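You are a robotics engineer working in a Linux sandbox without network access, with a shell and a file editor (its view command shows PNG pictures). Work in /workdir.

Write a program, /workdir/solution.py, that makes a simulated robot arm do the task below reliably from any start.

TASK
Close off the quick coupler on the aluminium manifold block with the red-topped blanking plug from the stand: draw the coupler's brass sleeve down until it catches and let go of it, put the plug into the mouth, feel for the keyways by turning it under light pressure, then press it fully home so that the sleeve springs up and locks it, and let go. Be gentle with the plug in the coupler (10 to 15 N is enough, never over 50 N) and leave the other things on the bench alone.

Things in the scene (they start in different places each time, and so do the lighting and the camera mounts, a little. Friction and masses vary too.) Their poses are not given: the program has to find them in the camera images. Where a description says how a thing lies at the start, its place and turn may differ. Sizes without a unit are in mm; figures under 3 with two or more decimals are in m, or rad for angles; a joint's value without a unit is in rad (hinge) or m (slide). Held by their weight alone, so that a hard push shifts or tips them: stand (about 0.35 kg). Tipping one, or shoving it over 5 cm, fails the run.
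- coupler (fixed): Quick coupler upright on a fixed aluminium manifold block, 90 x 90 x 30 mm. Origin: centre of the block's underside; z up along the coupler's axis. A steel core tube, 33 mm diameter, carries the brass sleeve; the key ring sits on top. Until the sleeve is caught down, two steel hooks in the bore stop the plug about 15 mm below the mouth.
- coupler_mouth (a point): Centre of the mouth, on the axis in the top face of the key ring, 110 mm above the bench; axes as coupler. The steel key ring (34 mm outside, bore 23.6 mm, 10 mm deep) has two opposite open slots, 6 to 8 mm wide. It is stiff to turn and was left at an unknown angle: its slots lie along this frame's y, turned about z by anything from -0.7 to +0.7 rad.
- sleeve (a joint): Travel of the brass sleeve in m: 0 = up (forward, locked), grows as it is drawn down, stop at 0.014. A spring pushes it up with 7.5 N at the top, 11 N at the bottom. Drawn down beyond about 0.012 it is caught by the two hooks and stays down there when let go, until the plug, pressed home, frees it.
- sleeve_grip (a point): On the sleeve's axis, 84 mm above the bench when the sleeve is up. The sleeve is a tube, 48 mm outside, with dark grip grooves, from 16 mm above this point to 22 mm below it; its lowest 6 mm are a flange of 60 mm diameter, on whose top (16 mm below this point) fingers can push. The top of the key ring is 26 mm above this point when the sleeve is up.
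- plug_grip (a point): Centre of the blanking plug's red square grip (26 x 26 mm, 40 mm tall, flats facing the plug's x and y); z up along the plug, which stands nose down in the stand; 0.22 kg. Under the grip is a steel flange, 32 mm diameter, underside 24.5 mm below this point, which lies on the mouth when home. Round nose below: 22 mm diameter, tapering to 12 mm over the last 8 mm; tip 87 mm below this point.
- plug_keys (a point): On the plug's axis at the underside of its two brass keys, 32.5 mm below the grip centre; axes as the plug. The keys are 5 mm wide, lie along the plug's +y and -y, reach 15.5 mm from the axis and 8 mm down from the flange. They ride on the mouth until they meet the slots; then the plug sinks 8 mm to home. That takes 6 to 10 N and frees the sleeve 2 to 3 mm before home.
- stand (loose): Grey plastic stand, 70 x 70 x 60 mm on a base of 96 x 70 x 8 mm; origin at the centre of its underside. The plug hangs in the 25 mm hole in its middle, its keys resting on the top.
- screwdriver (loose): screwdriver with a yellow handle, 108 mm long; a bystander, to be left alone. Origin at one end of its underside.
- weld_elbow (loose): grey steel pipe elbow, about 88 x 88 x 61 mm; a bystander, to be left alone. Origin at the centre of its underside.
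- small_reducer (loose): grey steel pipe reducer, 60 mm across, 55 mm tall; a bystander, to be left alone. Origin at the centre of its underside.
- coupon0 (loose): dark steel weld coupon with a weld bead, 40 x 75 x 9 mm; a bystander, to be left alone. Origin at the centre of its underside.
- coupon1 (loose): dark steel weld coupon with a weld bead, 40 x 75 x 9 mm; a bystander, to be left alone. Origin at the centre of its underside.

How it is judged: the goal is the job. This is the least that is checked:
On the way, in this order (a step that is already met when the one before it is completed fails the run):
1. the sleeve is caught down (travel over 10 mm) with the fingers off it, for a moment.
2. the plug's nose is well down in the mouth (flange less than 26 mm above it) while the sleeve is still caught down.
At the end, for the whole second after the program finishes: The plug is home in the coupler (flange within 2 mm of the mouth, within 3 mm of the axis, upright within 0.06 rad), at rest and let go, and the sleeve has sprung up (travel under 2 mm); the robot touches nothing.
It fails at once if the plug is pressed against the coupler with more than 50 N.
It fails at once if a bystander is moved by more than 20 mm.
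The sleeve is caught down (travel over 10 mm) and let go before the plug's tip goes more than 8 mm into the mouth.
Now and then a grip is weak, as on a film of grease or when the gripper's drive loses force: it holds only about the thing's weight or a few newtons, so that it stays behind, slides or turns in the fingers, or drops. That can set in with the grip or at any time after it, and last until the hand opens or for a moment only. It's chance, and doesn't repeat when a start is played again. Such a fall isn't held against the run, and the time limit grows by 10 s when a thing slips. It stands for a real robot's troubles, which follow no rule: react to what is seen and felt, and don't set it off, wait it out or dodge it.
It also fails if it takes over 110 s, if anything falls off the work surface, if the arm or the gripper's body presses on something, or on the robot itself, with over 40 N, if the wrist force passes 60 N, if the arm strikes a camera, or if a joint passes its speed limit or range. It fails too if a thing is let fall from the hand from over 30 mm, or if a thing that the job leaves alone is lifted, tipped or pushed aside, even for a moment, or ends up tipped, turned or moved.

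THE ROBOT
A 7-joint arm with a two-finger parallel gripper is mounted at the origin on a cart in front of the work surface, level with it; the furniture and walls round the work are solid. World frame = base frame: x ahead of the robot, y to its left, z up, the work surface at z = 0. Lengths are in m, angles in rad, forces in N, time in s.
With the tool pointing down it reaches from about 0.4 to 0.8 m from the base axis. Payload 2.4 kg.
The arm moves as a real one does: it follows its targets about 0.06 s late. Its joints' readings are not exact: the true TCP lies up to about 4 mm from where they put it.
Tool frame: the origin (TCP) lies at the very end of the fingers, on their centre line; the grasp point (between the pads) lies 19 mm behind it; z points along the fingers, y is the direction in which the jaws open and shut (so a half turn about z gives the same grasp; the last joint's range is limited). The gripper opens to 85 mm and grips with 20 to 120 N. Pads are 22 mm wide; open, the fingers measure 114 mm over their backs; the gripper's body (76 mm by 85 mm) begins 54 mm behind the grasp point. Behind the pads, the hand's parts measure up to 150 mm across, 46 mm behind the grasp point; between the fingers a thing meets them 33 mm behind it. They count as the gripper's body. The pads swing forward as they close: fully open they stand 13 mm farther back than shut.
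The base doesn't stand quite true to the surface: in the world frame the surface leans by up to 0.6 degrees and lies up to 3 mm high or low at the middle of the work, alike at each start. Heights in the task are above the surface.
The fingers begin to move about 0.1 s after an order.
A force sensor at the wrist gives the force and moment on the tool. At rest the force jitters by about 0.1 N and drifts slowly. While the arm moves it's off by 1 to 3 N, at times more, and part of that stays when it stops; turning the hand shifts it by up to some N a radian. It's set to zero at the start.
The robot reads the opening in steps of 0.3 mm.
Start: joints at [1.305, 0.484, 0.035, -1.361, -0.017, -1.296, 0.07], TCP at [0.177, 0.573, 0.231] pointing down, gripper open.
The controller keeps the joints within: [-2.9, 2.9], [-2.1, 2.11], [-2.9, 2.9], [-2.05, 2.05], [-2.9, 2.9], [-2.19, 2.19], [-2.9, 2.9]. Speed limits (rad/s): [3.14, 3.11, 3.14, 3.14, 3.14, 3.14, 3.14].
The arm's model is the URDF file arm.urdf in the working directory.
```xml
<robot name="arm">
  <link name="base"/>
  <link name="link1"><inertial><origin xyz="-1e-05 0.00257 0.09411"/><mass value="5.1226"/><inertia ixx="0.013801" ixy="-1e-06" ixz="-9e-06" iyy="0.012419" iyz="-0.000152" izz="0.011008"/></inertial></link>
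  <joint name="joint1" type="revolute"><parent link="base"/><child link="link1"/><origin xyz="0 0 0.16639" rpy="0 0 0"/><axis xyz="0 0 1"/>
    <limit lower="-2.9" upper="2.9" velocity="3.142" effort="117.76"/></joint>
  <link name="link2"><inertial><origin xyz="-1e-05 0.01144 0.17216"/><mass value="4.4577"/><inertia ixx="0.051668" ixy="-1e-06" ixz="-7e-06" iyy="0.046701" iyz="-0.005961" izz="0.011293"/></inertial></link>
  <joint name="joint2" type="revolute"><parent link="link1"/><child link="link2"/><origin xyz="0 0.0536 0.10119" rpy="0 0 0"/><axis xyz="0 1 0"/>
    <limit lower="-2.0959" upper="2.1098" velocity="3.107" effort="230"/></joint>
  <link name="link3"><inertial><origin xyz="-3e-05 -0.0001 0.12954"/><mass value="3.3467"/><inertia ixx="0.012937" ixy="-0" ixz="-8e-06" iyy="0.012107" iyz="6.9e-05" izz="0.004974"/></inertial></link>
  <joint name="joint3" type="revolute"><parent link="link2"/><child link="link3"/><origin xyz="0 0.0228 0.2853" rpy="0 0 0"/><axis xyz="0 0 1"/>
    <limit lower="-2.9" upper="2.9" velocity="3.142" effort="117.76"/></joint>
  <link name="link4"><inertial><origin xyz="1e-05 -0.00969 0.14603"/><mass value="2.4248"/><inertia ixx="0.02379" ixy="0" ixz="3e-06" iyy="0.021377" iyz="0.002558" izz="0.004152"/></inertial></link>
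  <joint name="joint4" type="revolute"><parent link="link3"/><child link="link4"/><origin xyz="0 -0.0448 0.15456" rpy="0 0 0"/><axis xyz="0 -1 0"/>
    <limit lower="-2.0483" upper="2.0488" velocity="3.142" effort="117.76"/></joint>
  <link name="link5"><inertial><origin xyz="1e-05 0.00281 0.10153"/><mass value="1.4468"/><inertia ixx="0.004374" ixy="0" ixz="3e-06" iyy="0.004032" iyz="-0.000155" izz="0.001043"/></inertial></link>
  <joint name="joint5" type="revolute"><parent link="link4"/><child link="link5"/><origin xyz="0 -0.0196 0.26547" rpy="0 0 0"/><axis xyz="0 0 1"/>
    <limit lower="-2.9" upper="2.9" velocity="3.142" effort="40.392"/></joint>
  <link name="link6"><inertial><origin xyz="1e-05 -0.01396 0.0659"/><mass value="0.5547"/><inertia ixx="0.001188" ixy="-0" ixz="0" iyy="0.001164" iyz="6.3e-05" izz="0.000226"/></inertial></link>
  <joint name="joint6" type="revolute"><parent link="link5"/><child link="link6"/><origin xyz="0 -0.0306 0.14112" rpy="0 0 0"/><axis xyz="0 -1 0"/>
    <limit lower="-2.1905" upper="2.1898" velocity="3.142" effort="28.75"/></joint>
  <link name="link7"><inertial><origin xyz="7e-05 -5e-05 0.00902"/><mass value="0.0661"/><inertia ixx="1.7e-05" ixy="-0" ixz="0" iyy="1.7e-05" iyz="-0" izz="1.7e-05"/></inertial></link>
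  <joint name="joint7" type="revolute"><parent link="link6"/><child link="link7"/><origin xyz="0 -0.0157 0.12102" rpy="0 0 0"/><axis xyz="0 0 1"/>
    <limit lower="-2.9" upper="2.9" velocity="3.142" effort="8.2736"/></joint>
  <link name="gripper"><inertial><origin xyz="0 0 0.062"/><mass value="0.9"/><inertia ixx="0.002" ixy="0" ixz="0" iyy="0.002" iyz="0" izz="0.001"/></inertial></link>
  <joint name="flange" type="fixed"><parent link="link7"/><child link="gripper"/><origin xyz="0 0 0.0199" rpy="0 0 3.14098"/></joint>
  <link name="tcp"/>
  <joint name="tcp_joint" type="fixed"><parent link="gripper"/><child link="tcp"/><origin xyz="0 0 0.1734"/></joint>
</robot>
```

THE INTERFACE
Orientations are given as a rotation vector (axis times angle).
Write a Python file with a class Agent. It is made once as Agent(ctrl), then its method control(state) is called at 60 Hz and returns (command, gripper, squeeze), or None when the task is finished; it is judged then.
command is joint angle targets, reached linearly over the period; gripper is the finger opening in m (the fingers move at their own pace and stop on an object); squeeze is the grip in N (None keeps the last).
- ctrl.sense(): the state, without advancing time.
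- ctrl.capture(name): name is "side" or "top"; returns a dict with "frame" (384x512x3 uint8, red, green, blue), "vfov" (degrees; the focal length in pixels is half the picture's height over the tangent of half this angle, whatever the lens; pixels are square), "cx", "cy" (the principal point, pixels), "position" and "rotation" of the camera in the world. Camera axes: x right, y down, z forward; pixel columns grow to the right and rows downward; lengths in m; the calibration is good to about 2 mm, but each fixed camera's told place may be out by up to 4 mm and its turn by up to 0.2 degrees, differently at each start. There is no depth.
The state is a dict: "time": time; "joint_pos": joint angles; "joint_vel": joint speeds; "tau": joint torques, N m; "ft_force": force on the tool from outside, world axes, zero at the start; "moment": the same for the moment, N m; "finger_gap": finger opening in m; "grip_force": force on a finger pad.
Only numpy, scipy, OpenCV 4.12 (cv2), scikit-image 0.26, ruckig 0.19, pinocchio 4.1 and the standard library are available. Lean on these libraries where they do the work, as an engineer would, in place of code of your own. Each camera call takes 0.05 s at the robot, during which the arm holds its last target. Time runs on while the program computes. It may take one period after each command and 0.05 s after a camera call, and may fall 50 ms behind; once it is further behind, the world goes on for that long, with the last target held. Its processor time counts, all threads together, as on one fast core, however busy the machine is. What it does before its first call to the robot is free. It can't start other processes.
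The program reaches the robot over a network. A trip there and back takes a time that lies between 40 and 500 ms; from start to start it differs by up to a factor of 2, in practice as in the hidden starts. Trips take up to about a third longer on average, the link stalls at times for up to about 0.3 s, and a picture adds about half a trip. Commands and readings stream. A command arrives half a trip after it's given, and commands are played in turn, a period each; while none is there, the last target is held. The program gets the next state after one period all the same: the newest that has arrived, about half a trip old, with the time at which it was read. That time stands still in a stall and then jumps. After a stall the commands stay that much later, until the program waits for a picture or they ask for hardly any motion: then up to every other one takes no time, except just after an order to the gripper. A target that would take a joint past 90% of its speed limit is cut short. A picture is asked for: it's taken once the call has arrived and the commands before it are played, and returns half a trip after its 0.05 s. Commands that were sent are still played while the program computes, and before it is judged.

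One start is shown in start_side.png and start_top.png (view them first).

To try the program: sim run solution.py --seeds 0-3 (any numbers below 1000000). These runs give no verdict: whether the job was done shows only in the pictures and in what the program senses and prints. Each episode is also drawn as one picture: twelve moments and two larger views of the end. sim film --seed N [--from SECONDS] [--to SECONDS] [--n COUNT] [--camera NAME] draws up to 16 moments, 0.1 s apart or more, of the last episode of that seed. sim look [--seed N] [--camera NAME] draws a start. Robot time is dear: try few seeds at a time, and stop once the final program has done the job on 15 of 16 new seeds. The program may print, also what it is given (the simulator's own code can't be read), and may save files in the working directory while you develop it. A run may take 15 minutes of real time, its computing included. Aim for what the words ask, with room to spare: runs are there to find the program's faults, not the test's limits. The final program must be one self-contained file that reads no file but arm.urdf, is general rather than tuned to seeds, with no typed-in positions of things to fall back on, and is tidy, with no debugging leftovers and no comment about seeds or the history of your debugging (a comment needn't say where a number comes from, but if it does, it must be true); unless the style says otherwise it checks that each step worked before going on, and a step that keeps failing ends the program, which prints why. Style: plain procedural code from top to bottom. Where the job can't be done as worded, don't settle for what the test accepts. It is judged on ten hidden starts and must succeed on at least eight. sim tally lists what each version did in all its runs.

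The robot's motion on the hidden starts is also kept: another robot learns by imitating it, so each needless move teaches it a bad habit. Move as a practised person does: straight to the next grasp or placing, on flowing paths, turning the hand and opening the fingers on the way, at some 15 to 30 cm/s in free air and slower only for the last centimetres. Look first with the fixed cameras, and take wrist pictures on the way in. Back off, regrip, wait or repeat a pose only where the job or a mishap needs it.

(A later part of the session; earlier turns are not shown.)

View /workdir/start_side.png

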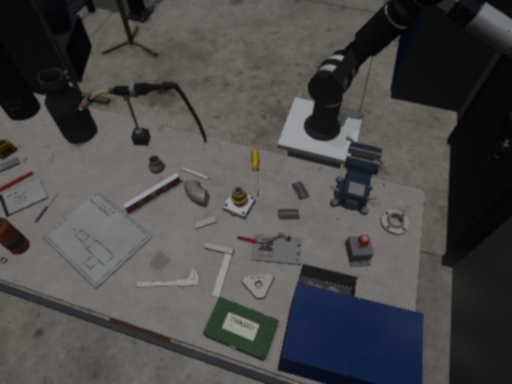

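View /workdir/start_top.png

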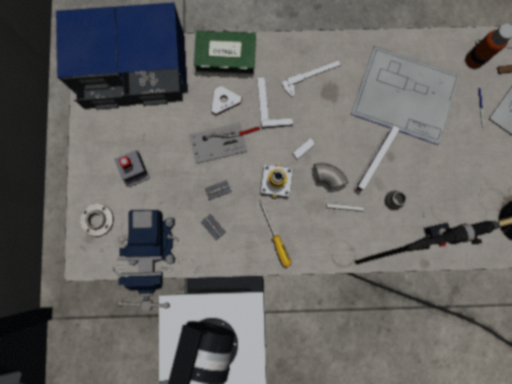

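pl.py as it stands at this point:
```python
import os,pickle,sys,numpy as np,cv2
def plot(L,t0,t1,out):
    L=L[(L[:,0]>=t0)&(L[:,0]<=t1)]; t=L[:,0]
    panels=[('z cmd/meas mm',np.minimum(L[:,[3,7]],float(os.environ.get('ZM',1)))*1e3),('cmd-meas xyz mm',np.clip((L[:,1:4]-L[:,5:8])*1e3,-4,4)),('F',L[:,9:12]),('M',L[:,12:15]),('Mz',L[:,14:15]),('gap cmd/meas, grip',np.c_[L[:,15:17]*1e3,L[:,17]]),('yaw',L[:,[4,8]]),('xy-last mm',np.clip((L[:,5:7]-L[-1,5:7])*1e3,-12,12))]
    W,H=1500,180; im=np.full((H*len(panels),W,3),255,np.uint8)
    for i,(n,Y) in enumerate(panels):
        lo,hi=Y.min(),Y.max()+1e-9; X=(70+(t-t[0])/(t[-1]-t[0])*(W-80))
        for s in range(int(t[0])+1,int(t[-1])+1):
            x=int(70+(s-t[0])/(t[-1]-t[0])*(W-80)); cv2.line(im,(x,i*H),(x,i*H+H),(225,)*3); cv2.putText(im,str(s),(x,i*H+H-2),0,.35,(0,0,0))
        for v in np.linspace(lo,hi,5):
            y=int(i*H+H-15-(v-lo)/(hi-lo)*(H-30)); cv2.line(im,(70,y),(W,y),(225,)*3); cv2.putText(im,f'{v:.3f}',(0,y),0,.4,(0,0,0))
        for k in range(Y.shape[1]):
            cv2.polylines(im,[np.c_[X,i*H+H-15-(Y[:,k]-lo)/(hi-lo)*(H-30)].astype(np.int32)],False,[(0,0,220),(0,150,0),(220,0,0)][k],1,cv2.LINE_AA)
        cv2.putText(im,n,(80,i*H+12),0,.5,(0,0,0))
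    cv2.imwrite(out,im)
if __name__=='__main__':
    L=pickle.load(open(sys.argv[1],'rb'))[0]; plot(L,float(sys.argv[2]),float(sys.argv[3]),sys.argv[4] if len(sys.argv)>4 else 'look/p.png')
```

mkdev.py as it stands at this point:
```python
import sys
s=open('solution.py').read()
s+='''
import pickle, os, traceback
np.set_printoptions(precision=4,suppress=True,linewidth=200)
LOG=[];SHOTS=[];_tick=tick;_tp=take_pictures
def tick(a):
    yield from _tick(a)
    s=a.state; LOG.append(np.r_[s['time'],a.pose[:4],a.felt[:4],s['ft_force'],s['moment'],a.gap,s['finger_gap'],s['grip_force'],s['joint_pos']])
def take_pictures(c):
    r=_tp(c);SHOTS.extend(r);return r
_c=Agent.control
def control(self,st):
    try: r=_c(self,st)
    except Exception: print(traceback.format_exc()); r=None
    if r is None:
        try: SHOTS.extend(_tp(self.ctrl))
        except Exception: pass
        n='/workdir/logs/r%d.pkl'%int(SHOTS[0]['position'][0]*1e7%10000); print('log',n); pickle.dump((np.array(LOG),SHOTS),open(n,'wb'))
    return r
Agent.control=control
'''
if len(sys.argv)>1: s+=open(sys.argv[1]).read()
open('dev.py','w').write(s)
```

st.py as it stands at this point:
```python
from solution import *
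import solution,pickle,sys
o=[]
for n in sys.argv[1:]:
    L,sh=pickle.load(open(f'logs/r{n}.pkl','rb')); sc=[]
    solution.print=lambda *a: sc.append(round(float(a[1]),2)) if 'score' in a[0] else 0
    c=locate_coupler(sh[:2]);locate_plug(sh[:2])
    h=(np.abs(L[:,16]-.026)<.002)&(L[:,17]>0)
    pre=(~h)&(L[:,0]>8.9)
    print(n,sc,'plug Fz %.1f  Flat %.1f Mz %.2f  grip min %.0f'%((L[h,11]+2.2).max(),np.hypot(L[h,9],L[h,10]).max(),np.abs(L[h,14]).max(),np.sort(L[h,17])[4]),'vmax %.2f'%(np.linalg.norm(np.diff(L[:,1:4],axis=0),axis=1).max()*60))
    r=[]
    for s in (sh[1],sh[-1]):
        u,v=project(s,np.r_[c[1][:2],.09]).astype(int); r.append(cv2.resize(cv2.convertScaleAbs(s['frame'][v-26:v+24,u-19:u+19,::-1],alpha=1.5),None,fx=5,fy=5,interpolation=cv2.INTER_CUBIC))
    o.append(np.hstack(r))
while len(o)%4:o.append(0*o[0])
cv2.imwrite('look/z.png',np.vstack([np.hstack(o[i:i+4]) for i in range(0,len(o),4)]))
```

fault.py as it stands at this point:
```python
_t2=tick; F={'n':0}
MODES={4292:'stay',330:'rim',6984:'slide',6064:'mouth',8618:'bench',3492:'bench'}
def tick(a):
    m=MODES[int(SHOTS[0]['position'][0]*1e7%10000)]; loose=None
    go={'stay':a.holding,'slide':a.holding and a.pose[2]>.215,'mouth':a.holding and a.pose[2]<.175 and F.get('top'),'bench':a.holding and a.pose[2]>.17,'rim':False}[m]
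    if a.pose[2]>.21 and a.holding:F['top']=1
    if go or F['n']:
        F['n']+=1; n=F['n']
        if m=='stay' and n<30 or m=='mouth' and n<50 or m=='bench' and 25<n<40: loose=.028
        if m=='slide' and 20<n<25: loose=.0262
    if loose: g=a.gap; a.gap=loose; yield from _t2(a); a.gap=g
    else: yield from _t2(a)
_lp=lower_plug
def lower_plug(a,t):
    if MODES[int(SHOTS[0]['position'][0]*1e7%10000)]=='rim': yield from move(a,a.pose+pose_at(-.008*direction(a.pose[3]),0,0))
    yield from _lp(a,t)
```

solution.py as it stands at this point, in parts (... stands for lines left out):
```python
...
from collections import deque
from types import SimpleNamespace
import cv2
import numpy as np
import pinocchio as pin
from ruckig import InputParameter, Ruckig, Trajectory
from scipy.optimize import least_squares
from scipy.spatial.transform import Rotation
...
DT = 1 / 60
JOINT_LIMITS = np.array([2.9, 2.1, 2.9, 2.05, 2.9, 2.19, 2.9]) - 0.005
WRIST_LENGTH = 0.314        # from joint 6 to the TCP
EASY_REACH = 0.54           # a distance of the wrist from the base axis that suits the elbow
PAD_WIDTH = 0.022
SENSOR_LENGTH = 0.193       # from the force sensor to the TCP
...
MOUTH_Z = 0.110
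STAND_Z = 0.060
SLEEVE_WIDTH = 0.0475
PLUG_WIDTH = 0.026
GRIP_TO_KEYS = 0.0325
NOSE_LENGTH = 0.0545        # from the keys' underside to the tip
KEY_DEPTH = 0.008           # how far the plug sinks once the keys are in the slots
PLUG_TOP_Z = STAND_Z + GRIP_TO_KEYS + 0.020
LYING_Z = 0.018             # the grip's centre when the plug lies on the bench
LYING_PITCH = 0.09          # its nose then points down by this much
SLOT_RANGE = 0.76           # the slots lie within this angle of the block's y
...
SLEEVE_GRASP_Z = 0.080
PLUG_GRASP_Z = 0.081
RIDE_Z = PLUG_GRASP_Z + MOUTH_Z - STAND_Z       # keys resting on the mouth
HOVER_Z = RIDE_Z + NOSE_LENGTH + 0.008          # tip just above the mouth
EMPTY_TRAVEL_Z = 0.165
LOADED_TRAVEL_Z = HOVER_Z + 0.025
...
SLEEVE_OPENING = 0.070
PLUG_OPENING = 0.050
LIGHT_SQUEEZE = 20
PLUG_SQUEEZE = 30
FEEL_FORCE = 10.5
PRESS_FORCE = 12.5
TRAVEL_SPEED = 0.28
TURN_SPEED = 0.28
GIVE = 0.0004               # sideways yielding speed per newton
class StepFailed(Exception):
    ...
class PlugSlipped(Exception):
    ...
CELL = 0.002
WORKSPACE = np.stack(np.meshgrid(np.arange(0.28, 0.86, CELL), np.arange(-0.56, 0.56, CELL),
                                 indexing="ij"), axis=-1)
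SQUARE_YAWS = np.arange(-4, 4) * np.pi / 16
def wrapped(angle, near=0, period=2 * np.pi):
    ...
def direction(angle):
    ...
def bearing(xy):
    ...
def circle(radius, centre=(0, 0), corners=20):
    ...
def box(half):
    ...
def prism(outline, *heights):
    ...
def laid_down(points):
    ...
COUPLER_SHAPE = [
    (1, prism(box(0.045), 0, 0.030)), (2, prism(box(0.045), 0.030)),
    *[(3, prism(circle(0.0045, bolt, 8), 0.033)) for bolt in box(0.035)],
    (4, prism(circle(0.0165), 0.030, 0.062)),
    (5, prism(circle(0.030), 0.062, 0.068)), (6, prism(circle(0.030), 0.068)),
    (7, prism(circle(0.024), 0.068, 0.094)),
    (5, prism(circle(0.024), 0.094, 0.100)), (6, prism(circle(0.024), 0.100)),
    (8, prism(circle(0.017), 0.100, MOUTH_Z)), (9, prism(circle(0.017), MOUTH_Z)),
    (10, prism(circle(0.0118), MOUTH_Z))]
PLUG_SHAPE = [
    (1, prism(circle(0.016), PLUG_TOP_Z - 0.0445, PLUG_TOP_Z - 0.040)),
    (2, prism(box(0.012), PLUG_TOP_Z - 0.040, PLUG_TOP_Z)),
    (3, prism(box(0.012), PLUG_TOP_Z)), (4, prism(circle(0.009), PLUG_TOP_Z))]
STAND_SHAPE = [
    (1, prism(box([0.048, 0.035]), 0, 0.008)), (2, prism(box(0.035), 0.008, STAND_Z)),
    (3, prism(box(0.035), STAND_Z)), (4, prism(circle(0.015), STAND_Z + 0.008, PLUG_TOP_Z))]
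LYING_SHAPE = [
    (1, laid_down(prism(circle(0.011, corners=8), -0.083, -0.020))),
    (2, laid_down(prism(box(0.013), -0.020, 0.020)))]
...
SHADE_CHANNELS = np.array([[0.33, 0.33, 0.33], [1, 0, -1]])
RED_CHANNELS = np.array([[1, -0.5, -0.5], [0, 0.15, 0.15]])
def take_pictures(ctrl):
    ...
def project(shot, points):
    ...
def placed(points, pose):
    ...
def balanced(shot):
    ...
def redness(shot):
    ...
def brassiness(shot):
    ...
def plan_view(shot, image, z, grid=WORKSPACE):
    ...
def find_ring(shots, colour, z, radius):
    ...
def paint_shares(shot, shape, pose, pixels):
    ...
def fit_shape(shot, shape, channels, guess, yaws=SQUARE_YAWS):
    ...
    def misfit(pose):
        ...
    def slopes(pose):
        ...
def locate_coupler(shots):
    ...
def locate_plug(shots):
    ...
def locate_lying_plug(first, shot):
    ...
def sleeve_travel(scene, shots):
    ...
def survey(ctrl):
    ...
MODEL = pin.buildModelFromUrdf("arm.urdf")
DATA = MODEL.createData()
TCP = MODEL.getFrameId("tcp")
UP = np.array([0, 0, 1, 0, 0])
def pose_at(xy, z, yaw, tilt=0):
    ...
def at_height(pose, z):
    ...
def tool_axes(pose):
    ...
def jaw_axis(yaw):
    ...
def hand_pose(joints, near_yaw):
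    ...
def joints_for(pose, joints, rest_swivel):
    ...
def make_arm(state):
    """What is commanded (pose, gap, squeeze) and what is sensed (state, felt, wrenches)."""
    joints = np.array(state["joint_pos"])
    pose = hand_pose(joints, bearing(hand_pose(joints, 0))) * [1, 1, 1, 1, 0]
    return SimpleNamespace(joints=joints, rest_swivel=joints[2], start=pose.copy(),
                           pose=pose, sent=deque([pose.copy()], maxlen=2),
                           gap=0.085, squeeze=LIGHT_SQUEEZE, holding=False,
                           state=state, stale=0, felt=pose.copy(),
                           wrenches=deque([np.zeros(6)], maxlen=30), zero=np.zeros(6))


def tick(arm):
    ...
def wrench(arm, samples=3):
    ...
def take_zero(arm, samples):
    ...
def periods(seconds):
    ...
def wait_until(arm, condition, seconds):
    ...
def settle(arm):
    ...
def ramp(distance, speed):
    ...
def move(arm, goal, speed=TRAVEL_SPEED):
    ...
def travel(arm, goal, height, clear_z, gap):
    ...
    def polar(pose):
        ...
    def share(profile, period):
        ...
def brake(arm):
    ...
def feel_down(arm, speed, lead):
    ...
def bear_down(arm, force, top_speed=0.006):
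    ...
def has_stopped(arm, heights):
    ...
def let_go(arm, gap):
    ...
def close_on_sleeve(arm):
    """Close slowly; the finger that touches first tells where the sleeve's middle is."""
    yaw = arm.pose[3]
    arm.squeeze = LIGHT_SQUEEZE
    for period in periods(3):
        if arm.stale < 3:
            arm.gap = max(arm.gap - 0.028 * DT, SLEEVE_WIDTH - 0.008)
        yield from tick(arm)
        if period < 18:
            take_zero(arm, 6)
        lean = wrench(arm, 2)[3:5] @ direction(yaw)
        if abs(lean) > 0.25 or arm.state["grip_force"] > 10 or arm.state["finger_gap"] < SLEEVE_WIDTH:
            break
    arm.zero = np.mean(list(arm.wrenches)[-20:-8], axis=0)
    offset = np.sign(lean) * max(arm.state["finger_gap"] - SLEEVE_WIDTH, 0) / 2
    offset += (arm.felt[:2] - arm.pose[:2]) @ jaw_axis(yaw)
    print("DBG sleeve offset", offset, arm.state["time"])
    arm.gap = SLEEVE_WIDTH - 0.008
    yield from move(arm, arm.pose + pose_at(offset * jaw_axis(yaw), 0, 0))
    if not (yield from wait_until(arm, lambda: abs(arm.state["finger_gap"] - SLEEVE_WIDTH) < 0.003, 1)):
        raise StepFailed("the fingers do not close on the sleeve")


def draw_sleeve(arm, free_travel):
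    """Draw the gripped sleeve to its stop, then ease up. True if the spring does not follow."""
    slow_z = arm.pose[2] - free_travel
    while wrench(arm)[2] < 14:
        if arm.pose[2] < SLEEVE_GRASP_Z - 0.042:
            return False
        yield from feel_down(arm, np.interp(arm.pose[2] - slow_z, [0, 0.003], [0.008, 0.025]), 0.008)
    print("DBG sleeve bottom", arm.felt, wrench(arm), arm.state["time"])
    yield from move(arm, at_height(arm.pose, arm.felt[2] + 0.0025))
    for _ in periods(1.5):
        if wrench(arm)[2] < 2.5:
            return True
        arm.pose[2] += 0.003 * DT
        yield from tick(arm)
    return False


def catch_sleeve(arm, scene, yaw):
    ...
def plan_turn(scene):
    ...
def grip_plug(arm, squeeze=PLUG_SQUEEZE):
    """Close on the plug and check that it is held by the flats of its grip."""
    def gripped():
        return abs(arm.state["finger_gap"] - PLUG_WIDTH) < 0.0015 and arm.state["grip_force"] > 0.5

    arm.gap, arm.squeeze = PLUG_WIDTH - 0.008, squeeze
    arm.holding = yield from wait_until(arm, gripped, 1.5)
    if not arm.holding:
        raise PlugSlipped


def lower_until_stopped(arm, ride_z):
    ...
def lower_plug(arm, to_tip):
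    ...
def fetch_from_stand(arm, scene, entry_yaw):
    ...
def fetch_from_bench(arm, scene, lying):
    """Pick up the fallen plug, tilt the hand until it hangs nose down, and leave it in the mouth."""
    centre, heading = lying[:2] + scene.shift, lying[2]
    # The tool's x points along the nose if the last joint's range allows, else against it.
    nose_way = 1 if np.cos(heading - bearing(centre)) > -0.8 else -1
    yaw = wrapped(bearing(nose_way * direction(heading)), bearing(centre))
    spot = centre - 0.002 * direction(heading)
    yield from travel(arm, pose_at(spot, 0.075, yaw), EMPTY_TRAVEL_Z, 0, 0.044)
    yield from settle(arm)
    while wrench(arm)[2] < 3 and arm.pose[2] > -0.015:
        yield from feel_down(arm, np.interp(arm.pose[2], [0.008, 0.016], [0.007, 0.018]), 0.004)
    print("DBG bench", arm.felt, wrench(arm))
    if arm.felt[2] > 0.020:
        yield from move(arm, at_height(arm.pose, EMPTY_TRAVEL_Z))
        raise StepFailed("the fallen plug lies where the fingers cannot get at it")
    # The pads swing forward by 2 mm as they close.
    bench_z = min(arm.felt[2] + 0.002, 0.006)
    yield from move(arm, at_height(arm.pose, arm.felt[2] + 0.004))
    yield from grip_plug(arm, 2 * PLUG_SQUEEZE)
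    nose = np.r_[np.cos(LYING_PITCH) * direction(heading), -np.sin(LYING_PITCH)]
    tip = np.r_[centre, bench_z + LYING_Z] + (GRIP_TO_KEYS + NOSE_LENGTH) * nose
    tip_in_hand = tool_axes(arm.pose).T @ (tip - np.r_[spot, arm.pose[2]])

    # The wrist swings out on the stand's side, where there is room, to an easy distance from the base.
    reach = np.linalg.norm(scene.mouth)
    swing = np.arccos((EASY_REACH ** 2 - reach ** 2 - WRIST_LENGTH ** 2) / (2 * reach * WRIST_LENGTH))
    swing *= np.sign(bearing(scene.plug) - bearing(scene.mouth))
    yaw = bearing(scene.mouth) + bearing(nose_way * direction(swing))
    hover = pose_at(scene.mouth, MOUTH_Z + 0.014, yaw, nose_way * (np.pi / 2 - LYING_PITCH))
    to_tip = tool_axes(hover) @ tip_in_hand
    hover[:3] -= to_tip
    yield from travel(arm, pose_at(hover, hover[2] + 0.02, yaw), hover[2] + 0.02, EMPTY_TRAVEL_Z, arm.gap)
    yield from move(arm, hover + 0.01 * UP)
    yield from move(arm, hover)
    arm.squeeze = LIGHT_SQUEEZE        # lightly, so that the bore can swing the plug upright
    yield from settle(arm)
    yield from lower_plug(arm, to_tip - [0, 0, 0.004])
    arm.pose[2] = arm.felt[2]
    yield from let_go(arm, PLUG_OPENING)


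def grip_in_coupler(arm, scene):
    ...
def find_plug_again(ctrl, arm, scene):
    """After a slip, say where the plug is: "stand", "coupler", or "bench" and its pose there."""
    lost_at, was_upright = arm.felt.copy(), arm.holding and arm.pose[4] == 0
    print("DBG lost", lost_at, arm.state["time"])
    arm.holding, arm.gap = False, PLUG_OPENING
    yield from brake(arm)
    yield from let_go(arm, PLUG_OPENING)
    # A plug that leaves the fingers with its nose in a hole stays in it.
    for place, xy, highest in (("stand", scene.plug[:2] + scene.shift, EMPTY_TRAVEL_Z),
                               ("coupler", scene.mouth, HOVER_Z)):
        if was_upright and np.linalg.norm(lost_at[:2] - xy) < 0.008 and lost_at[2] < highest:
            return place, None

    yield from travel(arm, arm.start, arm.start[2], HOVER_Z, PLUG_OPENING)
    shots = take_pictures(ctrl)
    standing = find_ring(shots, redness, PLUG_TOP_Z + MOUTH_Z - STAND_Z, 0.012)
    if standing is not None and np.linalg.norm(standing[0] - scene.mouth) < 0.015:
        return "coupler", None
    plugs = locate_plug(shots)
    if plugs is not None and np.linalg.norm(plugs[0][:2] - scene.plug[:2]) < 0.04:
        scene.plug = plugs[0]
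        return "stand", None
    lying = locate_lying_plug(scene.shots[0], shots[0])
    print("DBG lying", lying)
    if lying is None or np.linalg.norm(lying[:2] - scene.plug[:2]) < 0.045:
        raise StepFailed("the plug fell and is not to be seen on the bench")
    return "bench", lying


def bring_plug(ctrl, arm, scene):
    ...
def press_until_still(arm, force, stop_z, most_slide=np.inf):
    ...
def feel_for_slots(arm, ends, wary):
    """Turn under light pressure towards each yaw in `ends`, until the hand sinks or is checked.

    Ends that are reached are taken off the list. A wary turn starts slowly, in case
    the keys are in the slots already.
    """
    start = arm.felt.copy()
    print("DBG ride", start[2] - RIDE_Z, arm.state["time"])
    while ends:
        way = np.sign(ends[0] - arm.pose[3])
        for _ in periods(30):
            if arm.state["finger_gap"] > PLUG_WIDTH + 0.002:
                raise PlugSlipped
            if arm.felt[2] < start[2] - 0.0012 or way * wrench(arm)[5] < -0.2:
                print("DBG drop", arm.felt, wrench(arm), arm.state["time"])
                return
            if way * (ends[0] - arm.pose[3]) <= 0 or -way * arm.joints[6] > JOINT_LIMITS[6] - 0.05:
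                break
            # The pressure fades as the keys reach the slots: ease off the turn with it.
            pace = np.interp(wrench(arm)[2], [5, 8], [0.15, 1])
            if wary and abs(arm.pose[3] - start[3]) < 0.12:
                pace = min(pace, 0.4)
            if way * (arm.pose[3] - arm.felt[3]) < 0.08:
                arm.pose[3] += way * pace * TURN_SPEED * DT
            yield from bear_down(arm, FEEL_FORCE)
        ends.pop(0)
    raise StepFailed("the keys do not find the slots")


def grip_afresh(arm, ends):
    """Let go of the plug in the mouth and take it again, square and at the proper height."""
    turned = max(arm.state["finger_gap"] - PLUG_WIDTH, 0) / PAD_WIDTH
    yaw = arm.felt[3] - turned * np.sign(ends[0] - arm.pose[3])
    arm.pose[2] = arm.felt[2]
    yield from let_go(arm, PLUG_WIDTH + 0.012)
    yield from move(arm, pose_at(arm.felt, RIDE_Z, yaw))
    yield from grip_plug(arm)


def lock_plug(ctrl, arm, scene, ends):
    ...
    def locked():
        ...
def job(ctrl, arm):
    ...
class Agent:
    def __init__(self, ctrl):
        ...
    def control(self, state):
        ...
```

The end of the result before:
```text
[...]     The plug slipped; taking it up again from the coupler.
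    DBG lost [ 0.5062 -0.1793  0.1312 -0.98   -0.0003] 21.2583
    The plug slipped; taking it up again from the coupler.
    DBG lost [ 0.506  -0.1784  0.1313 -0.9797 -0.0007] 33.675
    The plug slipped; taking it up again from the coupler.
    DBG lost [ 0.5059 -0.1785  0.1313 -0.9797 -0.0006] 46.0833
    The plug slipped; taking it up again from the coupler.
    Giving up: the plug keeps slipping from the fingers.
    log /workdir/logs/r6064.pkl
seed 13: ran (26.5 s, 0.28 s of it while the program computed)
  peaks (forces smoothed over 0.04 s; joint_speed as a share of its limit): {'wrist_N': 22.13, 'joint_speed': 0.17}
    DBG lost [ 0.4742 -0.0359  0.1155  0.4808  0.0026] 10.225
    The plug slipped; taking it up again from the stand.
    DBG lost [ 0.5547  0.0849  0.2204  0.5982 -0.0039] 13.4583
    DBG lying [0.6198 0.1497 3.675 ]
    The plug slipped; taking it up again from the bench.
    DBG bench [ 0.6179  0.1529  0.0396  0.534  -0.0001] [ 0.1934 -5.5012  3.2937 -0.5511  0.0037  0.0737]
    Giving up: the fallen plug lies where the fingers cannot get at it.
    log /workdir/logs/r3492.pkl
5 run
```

```bash
cd /workdir; python3 pl.py logs/r6064.pkl 16.5 36; python3 -c "
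from solution import *
import pickle
o=[]
for n,p,k in((3492,[.6,.15,.02],slice(2,4)),(6064,[.506,-.18,.12],slice(-1,None))):
 L,sh=pickle.load(open(f'logs/r{n}.pkl','rb'))
 for s in sh[k]:
  u,v=project(s,np.array(p)).astype(int); o.append(cv2.resize(cv2.convertScaleAbs(s['frame'][v-35:v+35,u-35:u+35,::-1],alpha=1.5),None,fx=7,fy=7,interpolation=cv2.INTER_CUBIC))
cv2.imwrite('look/z.png',np.hstack(o))"
```

View /workdir/look/p.png

View /workdir/look/z.png

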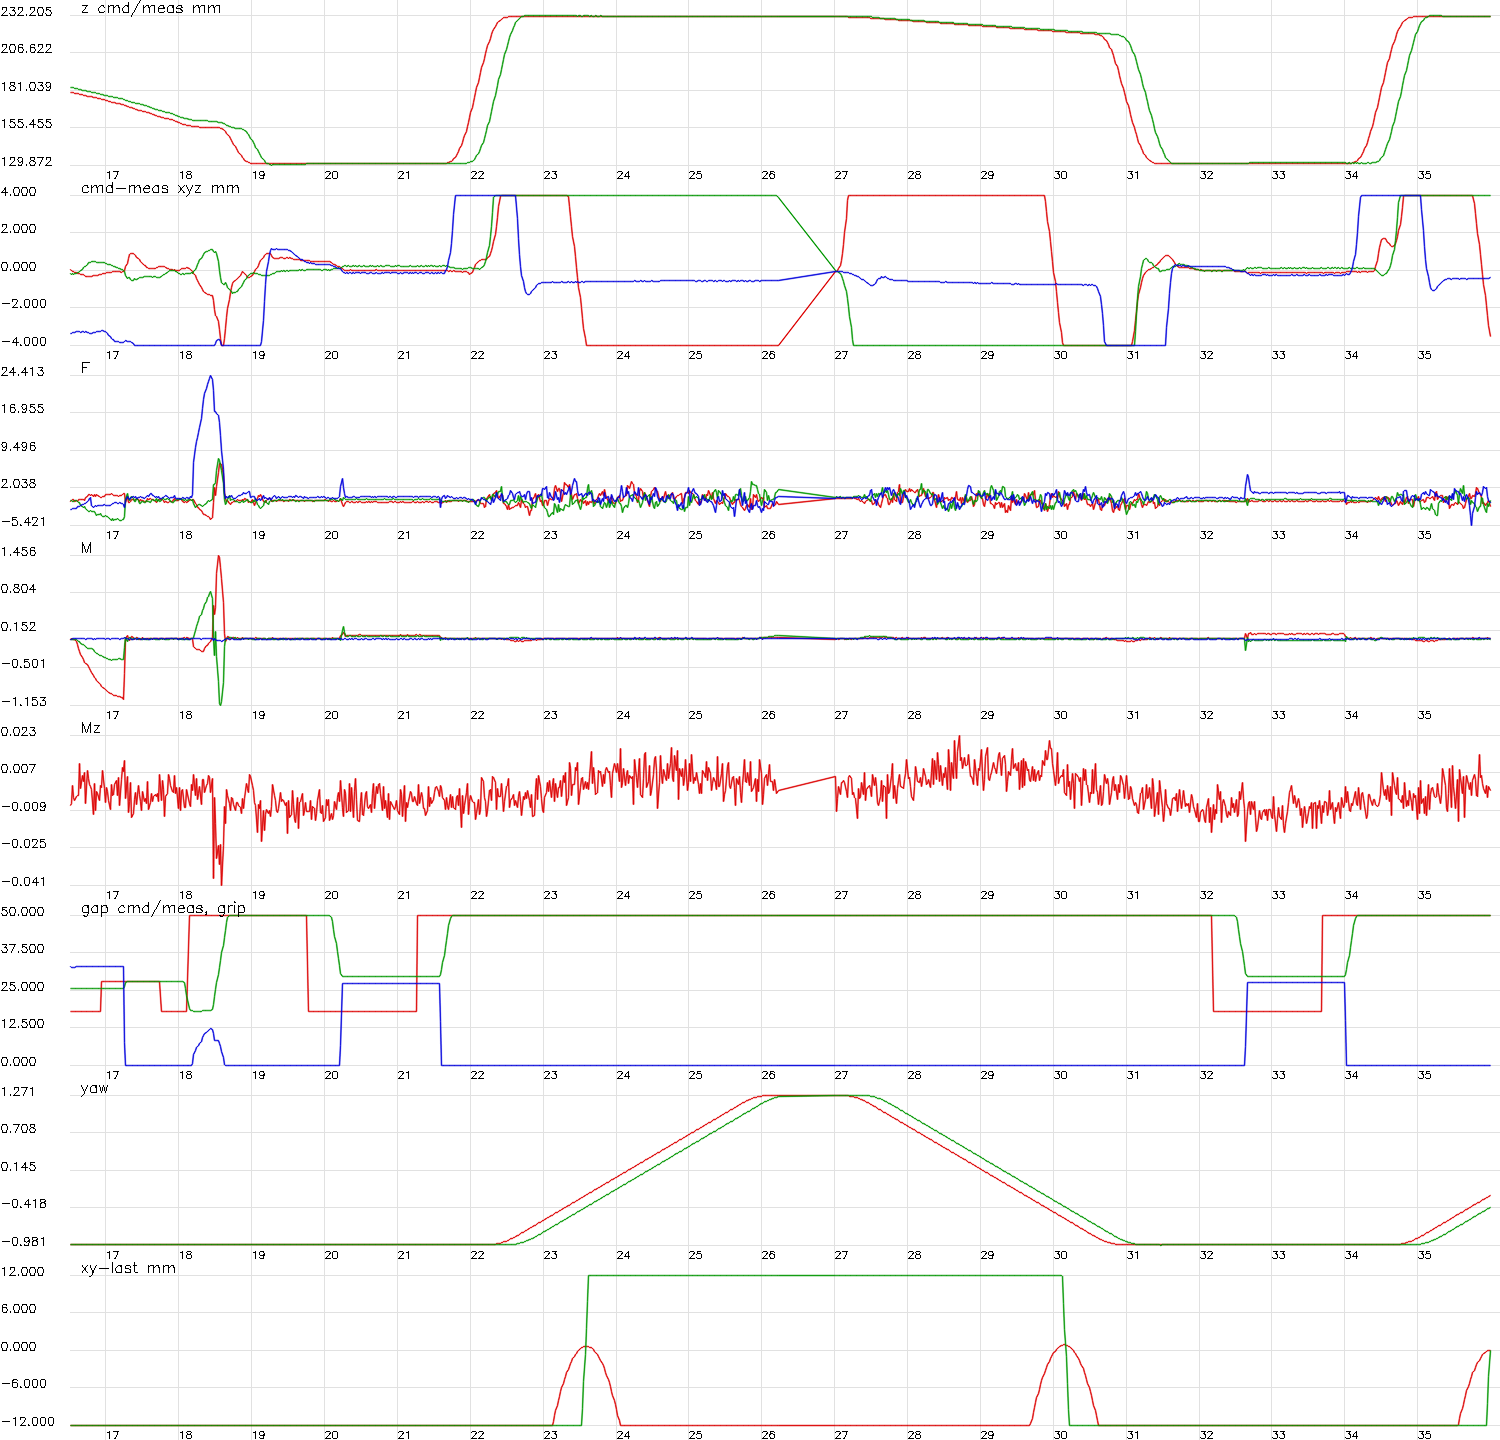

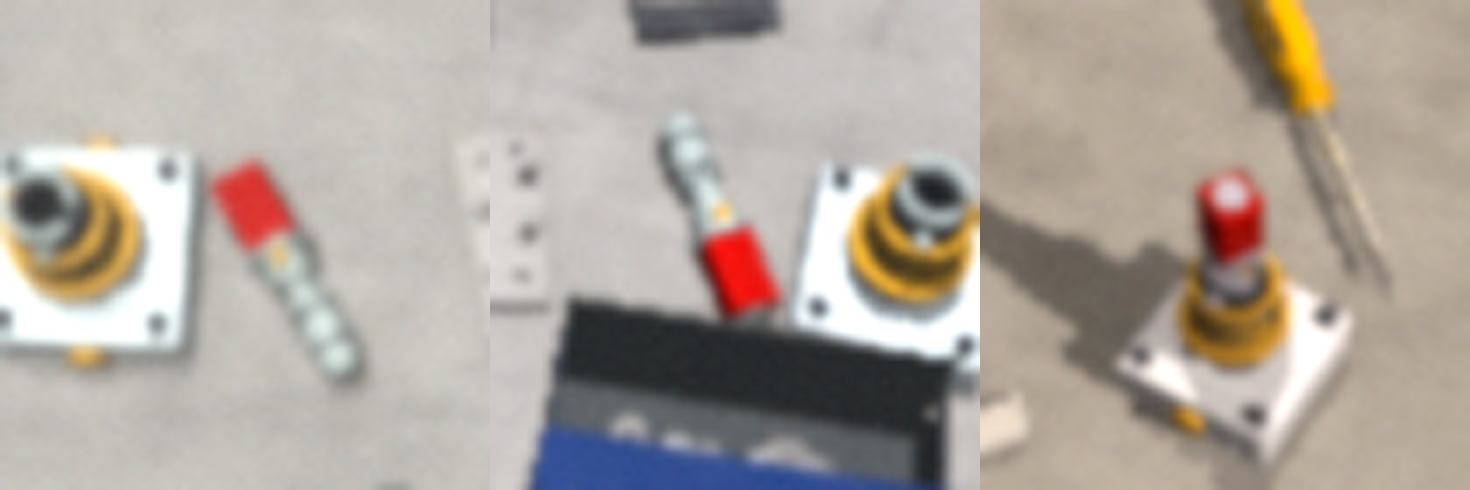

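```bash
cd /workdir; python3 - <<'E'
s=open('solution.py').read()
def rep(a,b):
    global s
    assert a in s,a; s=s.replace(a,b)
rep('''    """Close on the plug and check that it is held by the flats of its grip."""
    def gripped():
        return abs(arm.state["finger_gap"] - PLUG_WIDTH) < 0.0015 and arm.state["grip_force"] > 0.5
''','''    """Close on the plug and check that it is held: by its flats, or askew but firmly."""
    def gripped():
        excess = arm.state["finger_gap"] - PLUG_WIDTH
        return -0.0015 < excess < 0.012 and arm.state["grip_force"] > (0.5 if excess < 0.001 else 0.7 * squeeze)
''')
rep('''    if not arm.holding:
        raise PlugSlipped
''','''    if not arm.holding:
        raise PlugSlipped
    arm.held_width = arm.state["finger_gap"]
''')
rep("holding=False,\n","holding=False, held_width=PLUG_WIDTH,\n")
rep('arm.state["finger_gap"] > PLUG_WIDTH + 0.002','arm.state["finger_gap"] > arm.held_width + 0.002')
rep('max(arm.state["finger_gap"] - PLUG_WIDTH, 0) / PAD_WIDTH','max(arm.state["finger_gap"] - arm.held_width, 0) / PAD_WIDTH')
rep("let_go(arm, PLUG_WIDTH + 0.012)","let_go(arm, PLUG_OPENING)")
open('solution.py','w').write(s)
f=open('fault.py').read().replace("if m=='slide' and 20<n<25: loose=.0262","if m=='slide' and 20<n<23: loose=.0266").replace("8618:'bench'","319:'bench'")
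open('fault.py','w').write(f)
E
python3 mkdev.py fault.py; sim run dev.py --seeds 22,23,15 | grep -v -e score -e drawn -e printed -e 'stand yaw' -e 'DBG mouth' -e 'sleeve offset' -e 'sleeve bottom' -e 'DBG \['; python3 st.py 4292 330 6984 6064 319
```

```text
seed 22: ran (28.42 s, 0.16 s of it while the program computed)
  peaks (forces smoothed over 0.04 s; joint_speed as a share of its limit): {'wrist_N': 24.69, 'joint_speed': 0.17}
    DBG contact True 0.0008322439571176177 [ 0.5499  0.1993  0.1318  0.846  -0.0011] [-0.9594  0.7389  5.0188  0.0726  0.1307 -0.0073] 16.725
    DBG travel seen 0.011
    DBG ride -0.009427256923956961 18.825
    DBG drop [ 0.5484  0.1999  0.1204 -0.0693 -0.0008] [ 2.0502  0.0459  1.6245  0.0243 -0.5062 -0.0413] 23.5
    DBG home 0.007933488781880688 [ 0.5486  0.201   0.1136 -0.0828  0.0004] [ 0.9546 -1.0976 11.6547 -0.3818 -0.2759 -0.0788] 24.8833
    DBG travel seen 0.0
    Done: the plug is home and the sleeve is up.
    log /workdir/logs/r6984.pkl
seed 23: ran (30.01 s, 0.17 s of it while the program computed)
  peaks (forces smoothed over 0.04 s; joint_speed as a share of its limit): {'wrist_N': 32.84, 'joint_speed': 0.15}
    DBG lost [ 0.506  -0.179   0.1613 -0.9799  0.0006] 18.1417
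    The plug slipped; taking it up again from the coupler.
    DBG ride -5.7744459877884236e-05 21.3083
    DBG drop [ 0.5065 -0.1787  0.1297 -0.6054 -0.0029] [ 4.1353  2.7122  0.2595  0.5711 -0.8109 -0.0064] 22.925
    DBG home 0.011538853799780285 [ 0.5074 -0.1779  0.1194 -0.5286 -0.0006] [-1.9698  0.8171 11.8242  0.2376  0.6167  0.0113] 25.8417
    DBG travel seen 0.0
    Done: the plug is home and the sleeve is up.
    log /workdir/logs/r6064.pkl
seed 15: ran (50.08 s, 0.29 s of it while the program computed)
  peaks (forces smoothed over 0.04 s; joint_speed as a share of its limit): {'wrist_N': 28.93, 'joint_speed': 0.29}
    DBG lost [ 0.4994  0.0379  0.2194  0.1828 -0.0002] 12.5667
    DBG lying [ 0.5425 -0.0389  2.2587]
    The plug slipped; taking it up again from the bench.
    DBG bench [ 0.5448 -0.0408  0.0055  2.2588  0.0001] [-0.8121  0.6449  4.8863  0.1246  0.0431  0.0169]
    DBG contact True 0.02371447002065319 [ 0.4512 -0.1701  0.1709  1.3621  1.4845] [ 1.3839  4.2742 11.8933 -2.0213  0.4183  0.092 ] 36.3167
    DBG ride -5.628470907376171e-05 41.6167
    DBG drop [ 0.4528 -0.1557  0.1296  0.4169 -0.0021] [-0.2596 -0.3552 -0.7296 -0.1006 -0.0246 -0.0249] 45.2833
    DBG home 0.007928881507459823 [ 0.4523 -0.1556  0.123   0.4032 -0.0003] [ 1.6889  2.4227 12.1223  0.3779 -0.5171 -0.0265] 46.6
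    DBG travel seen 0.0
    Done: the plug is home and the sleeve is up.
    log /workdir/logs/r319.pkl
3 run
4292 [0.19, 0.24] plug Fz 16.1  Flat 5.2 Mz 0.05  grip min 32 vmax 0.39
330 [0.23, 0.27] plug Fz 25.6  Flat 8.1 Mz 0.05  grip min 33 vmax 0.30
6984 [0.22, 0.25] plug Fz 16.3  Flat 4.9 Mz 0.09  grip min 28 vmax 0.29
6064 [0.21, 0.3] plug Fz 18.4  Flat 6.1 Mz 0.49  grip min 15 vmax 0.29
319 [0.23, 0.27] plug Fz 17.7  Flat 5.6 Mz 0.41  grip min 32 vmax 0.54
```

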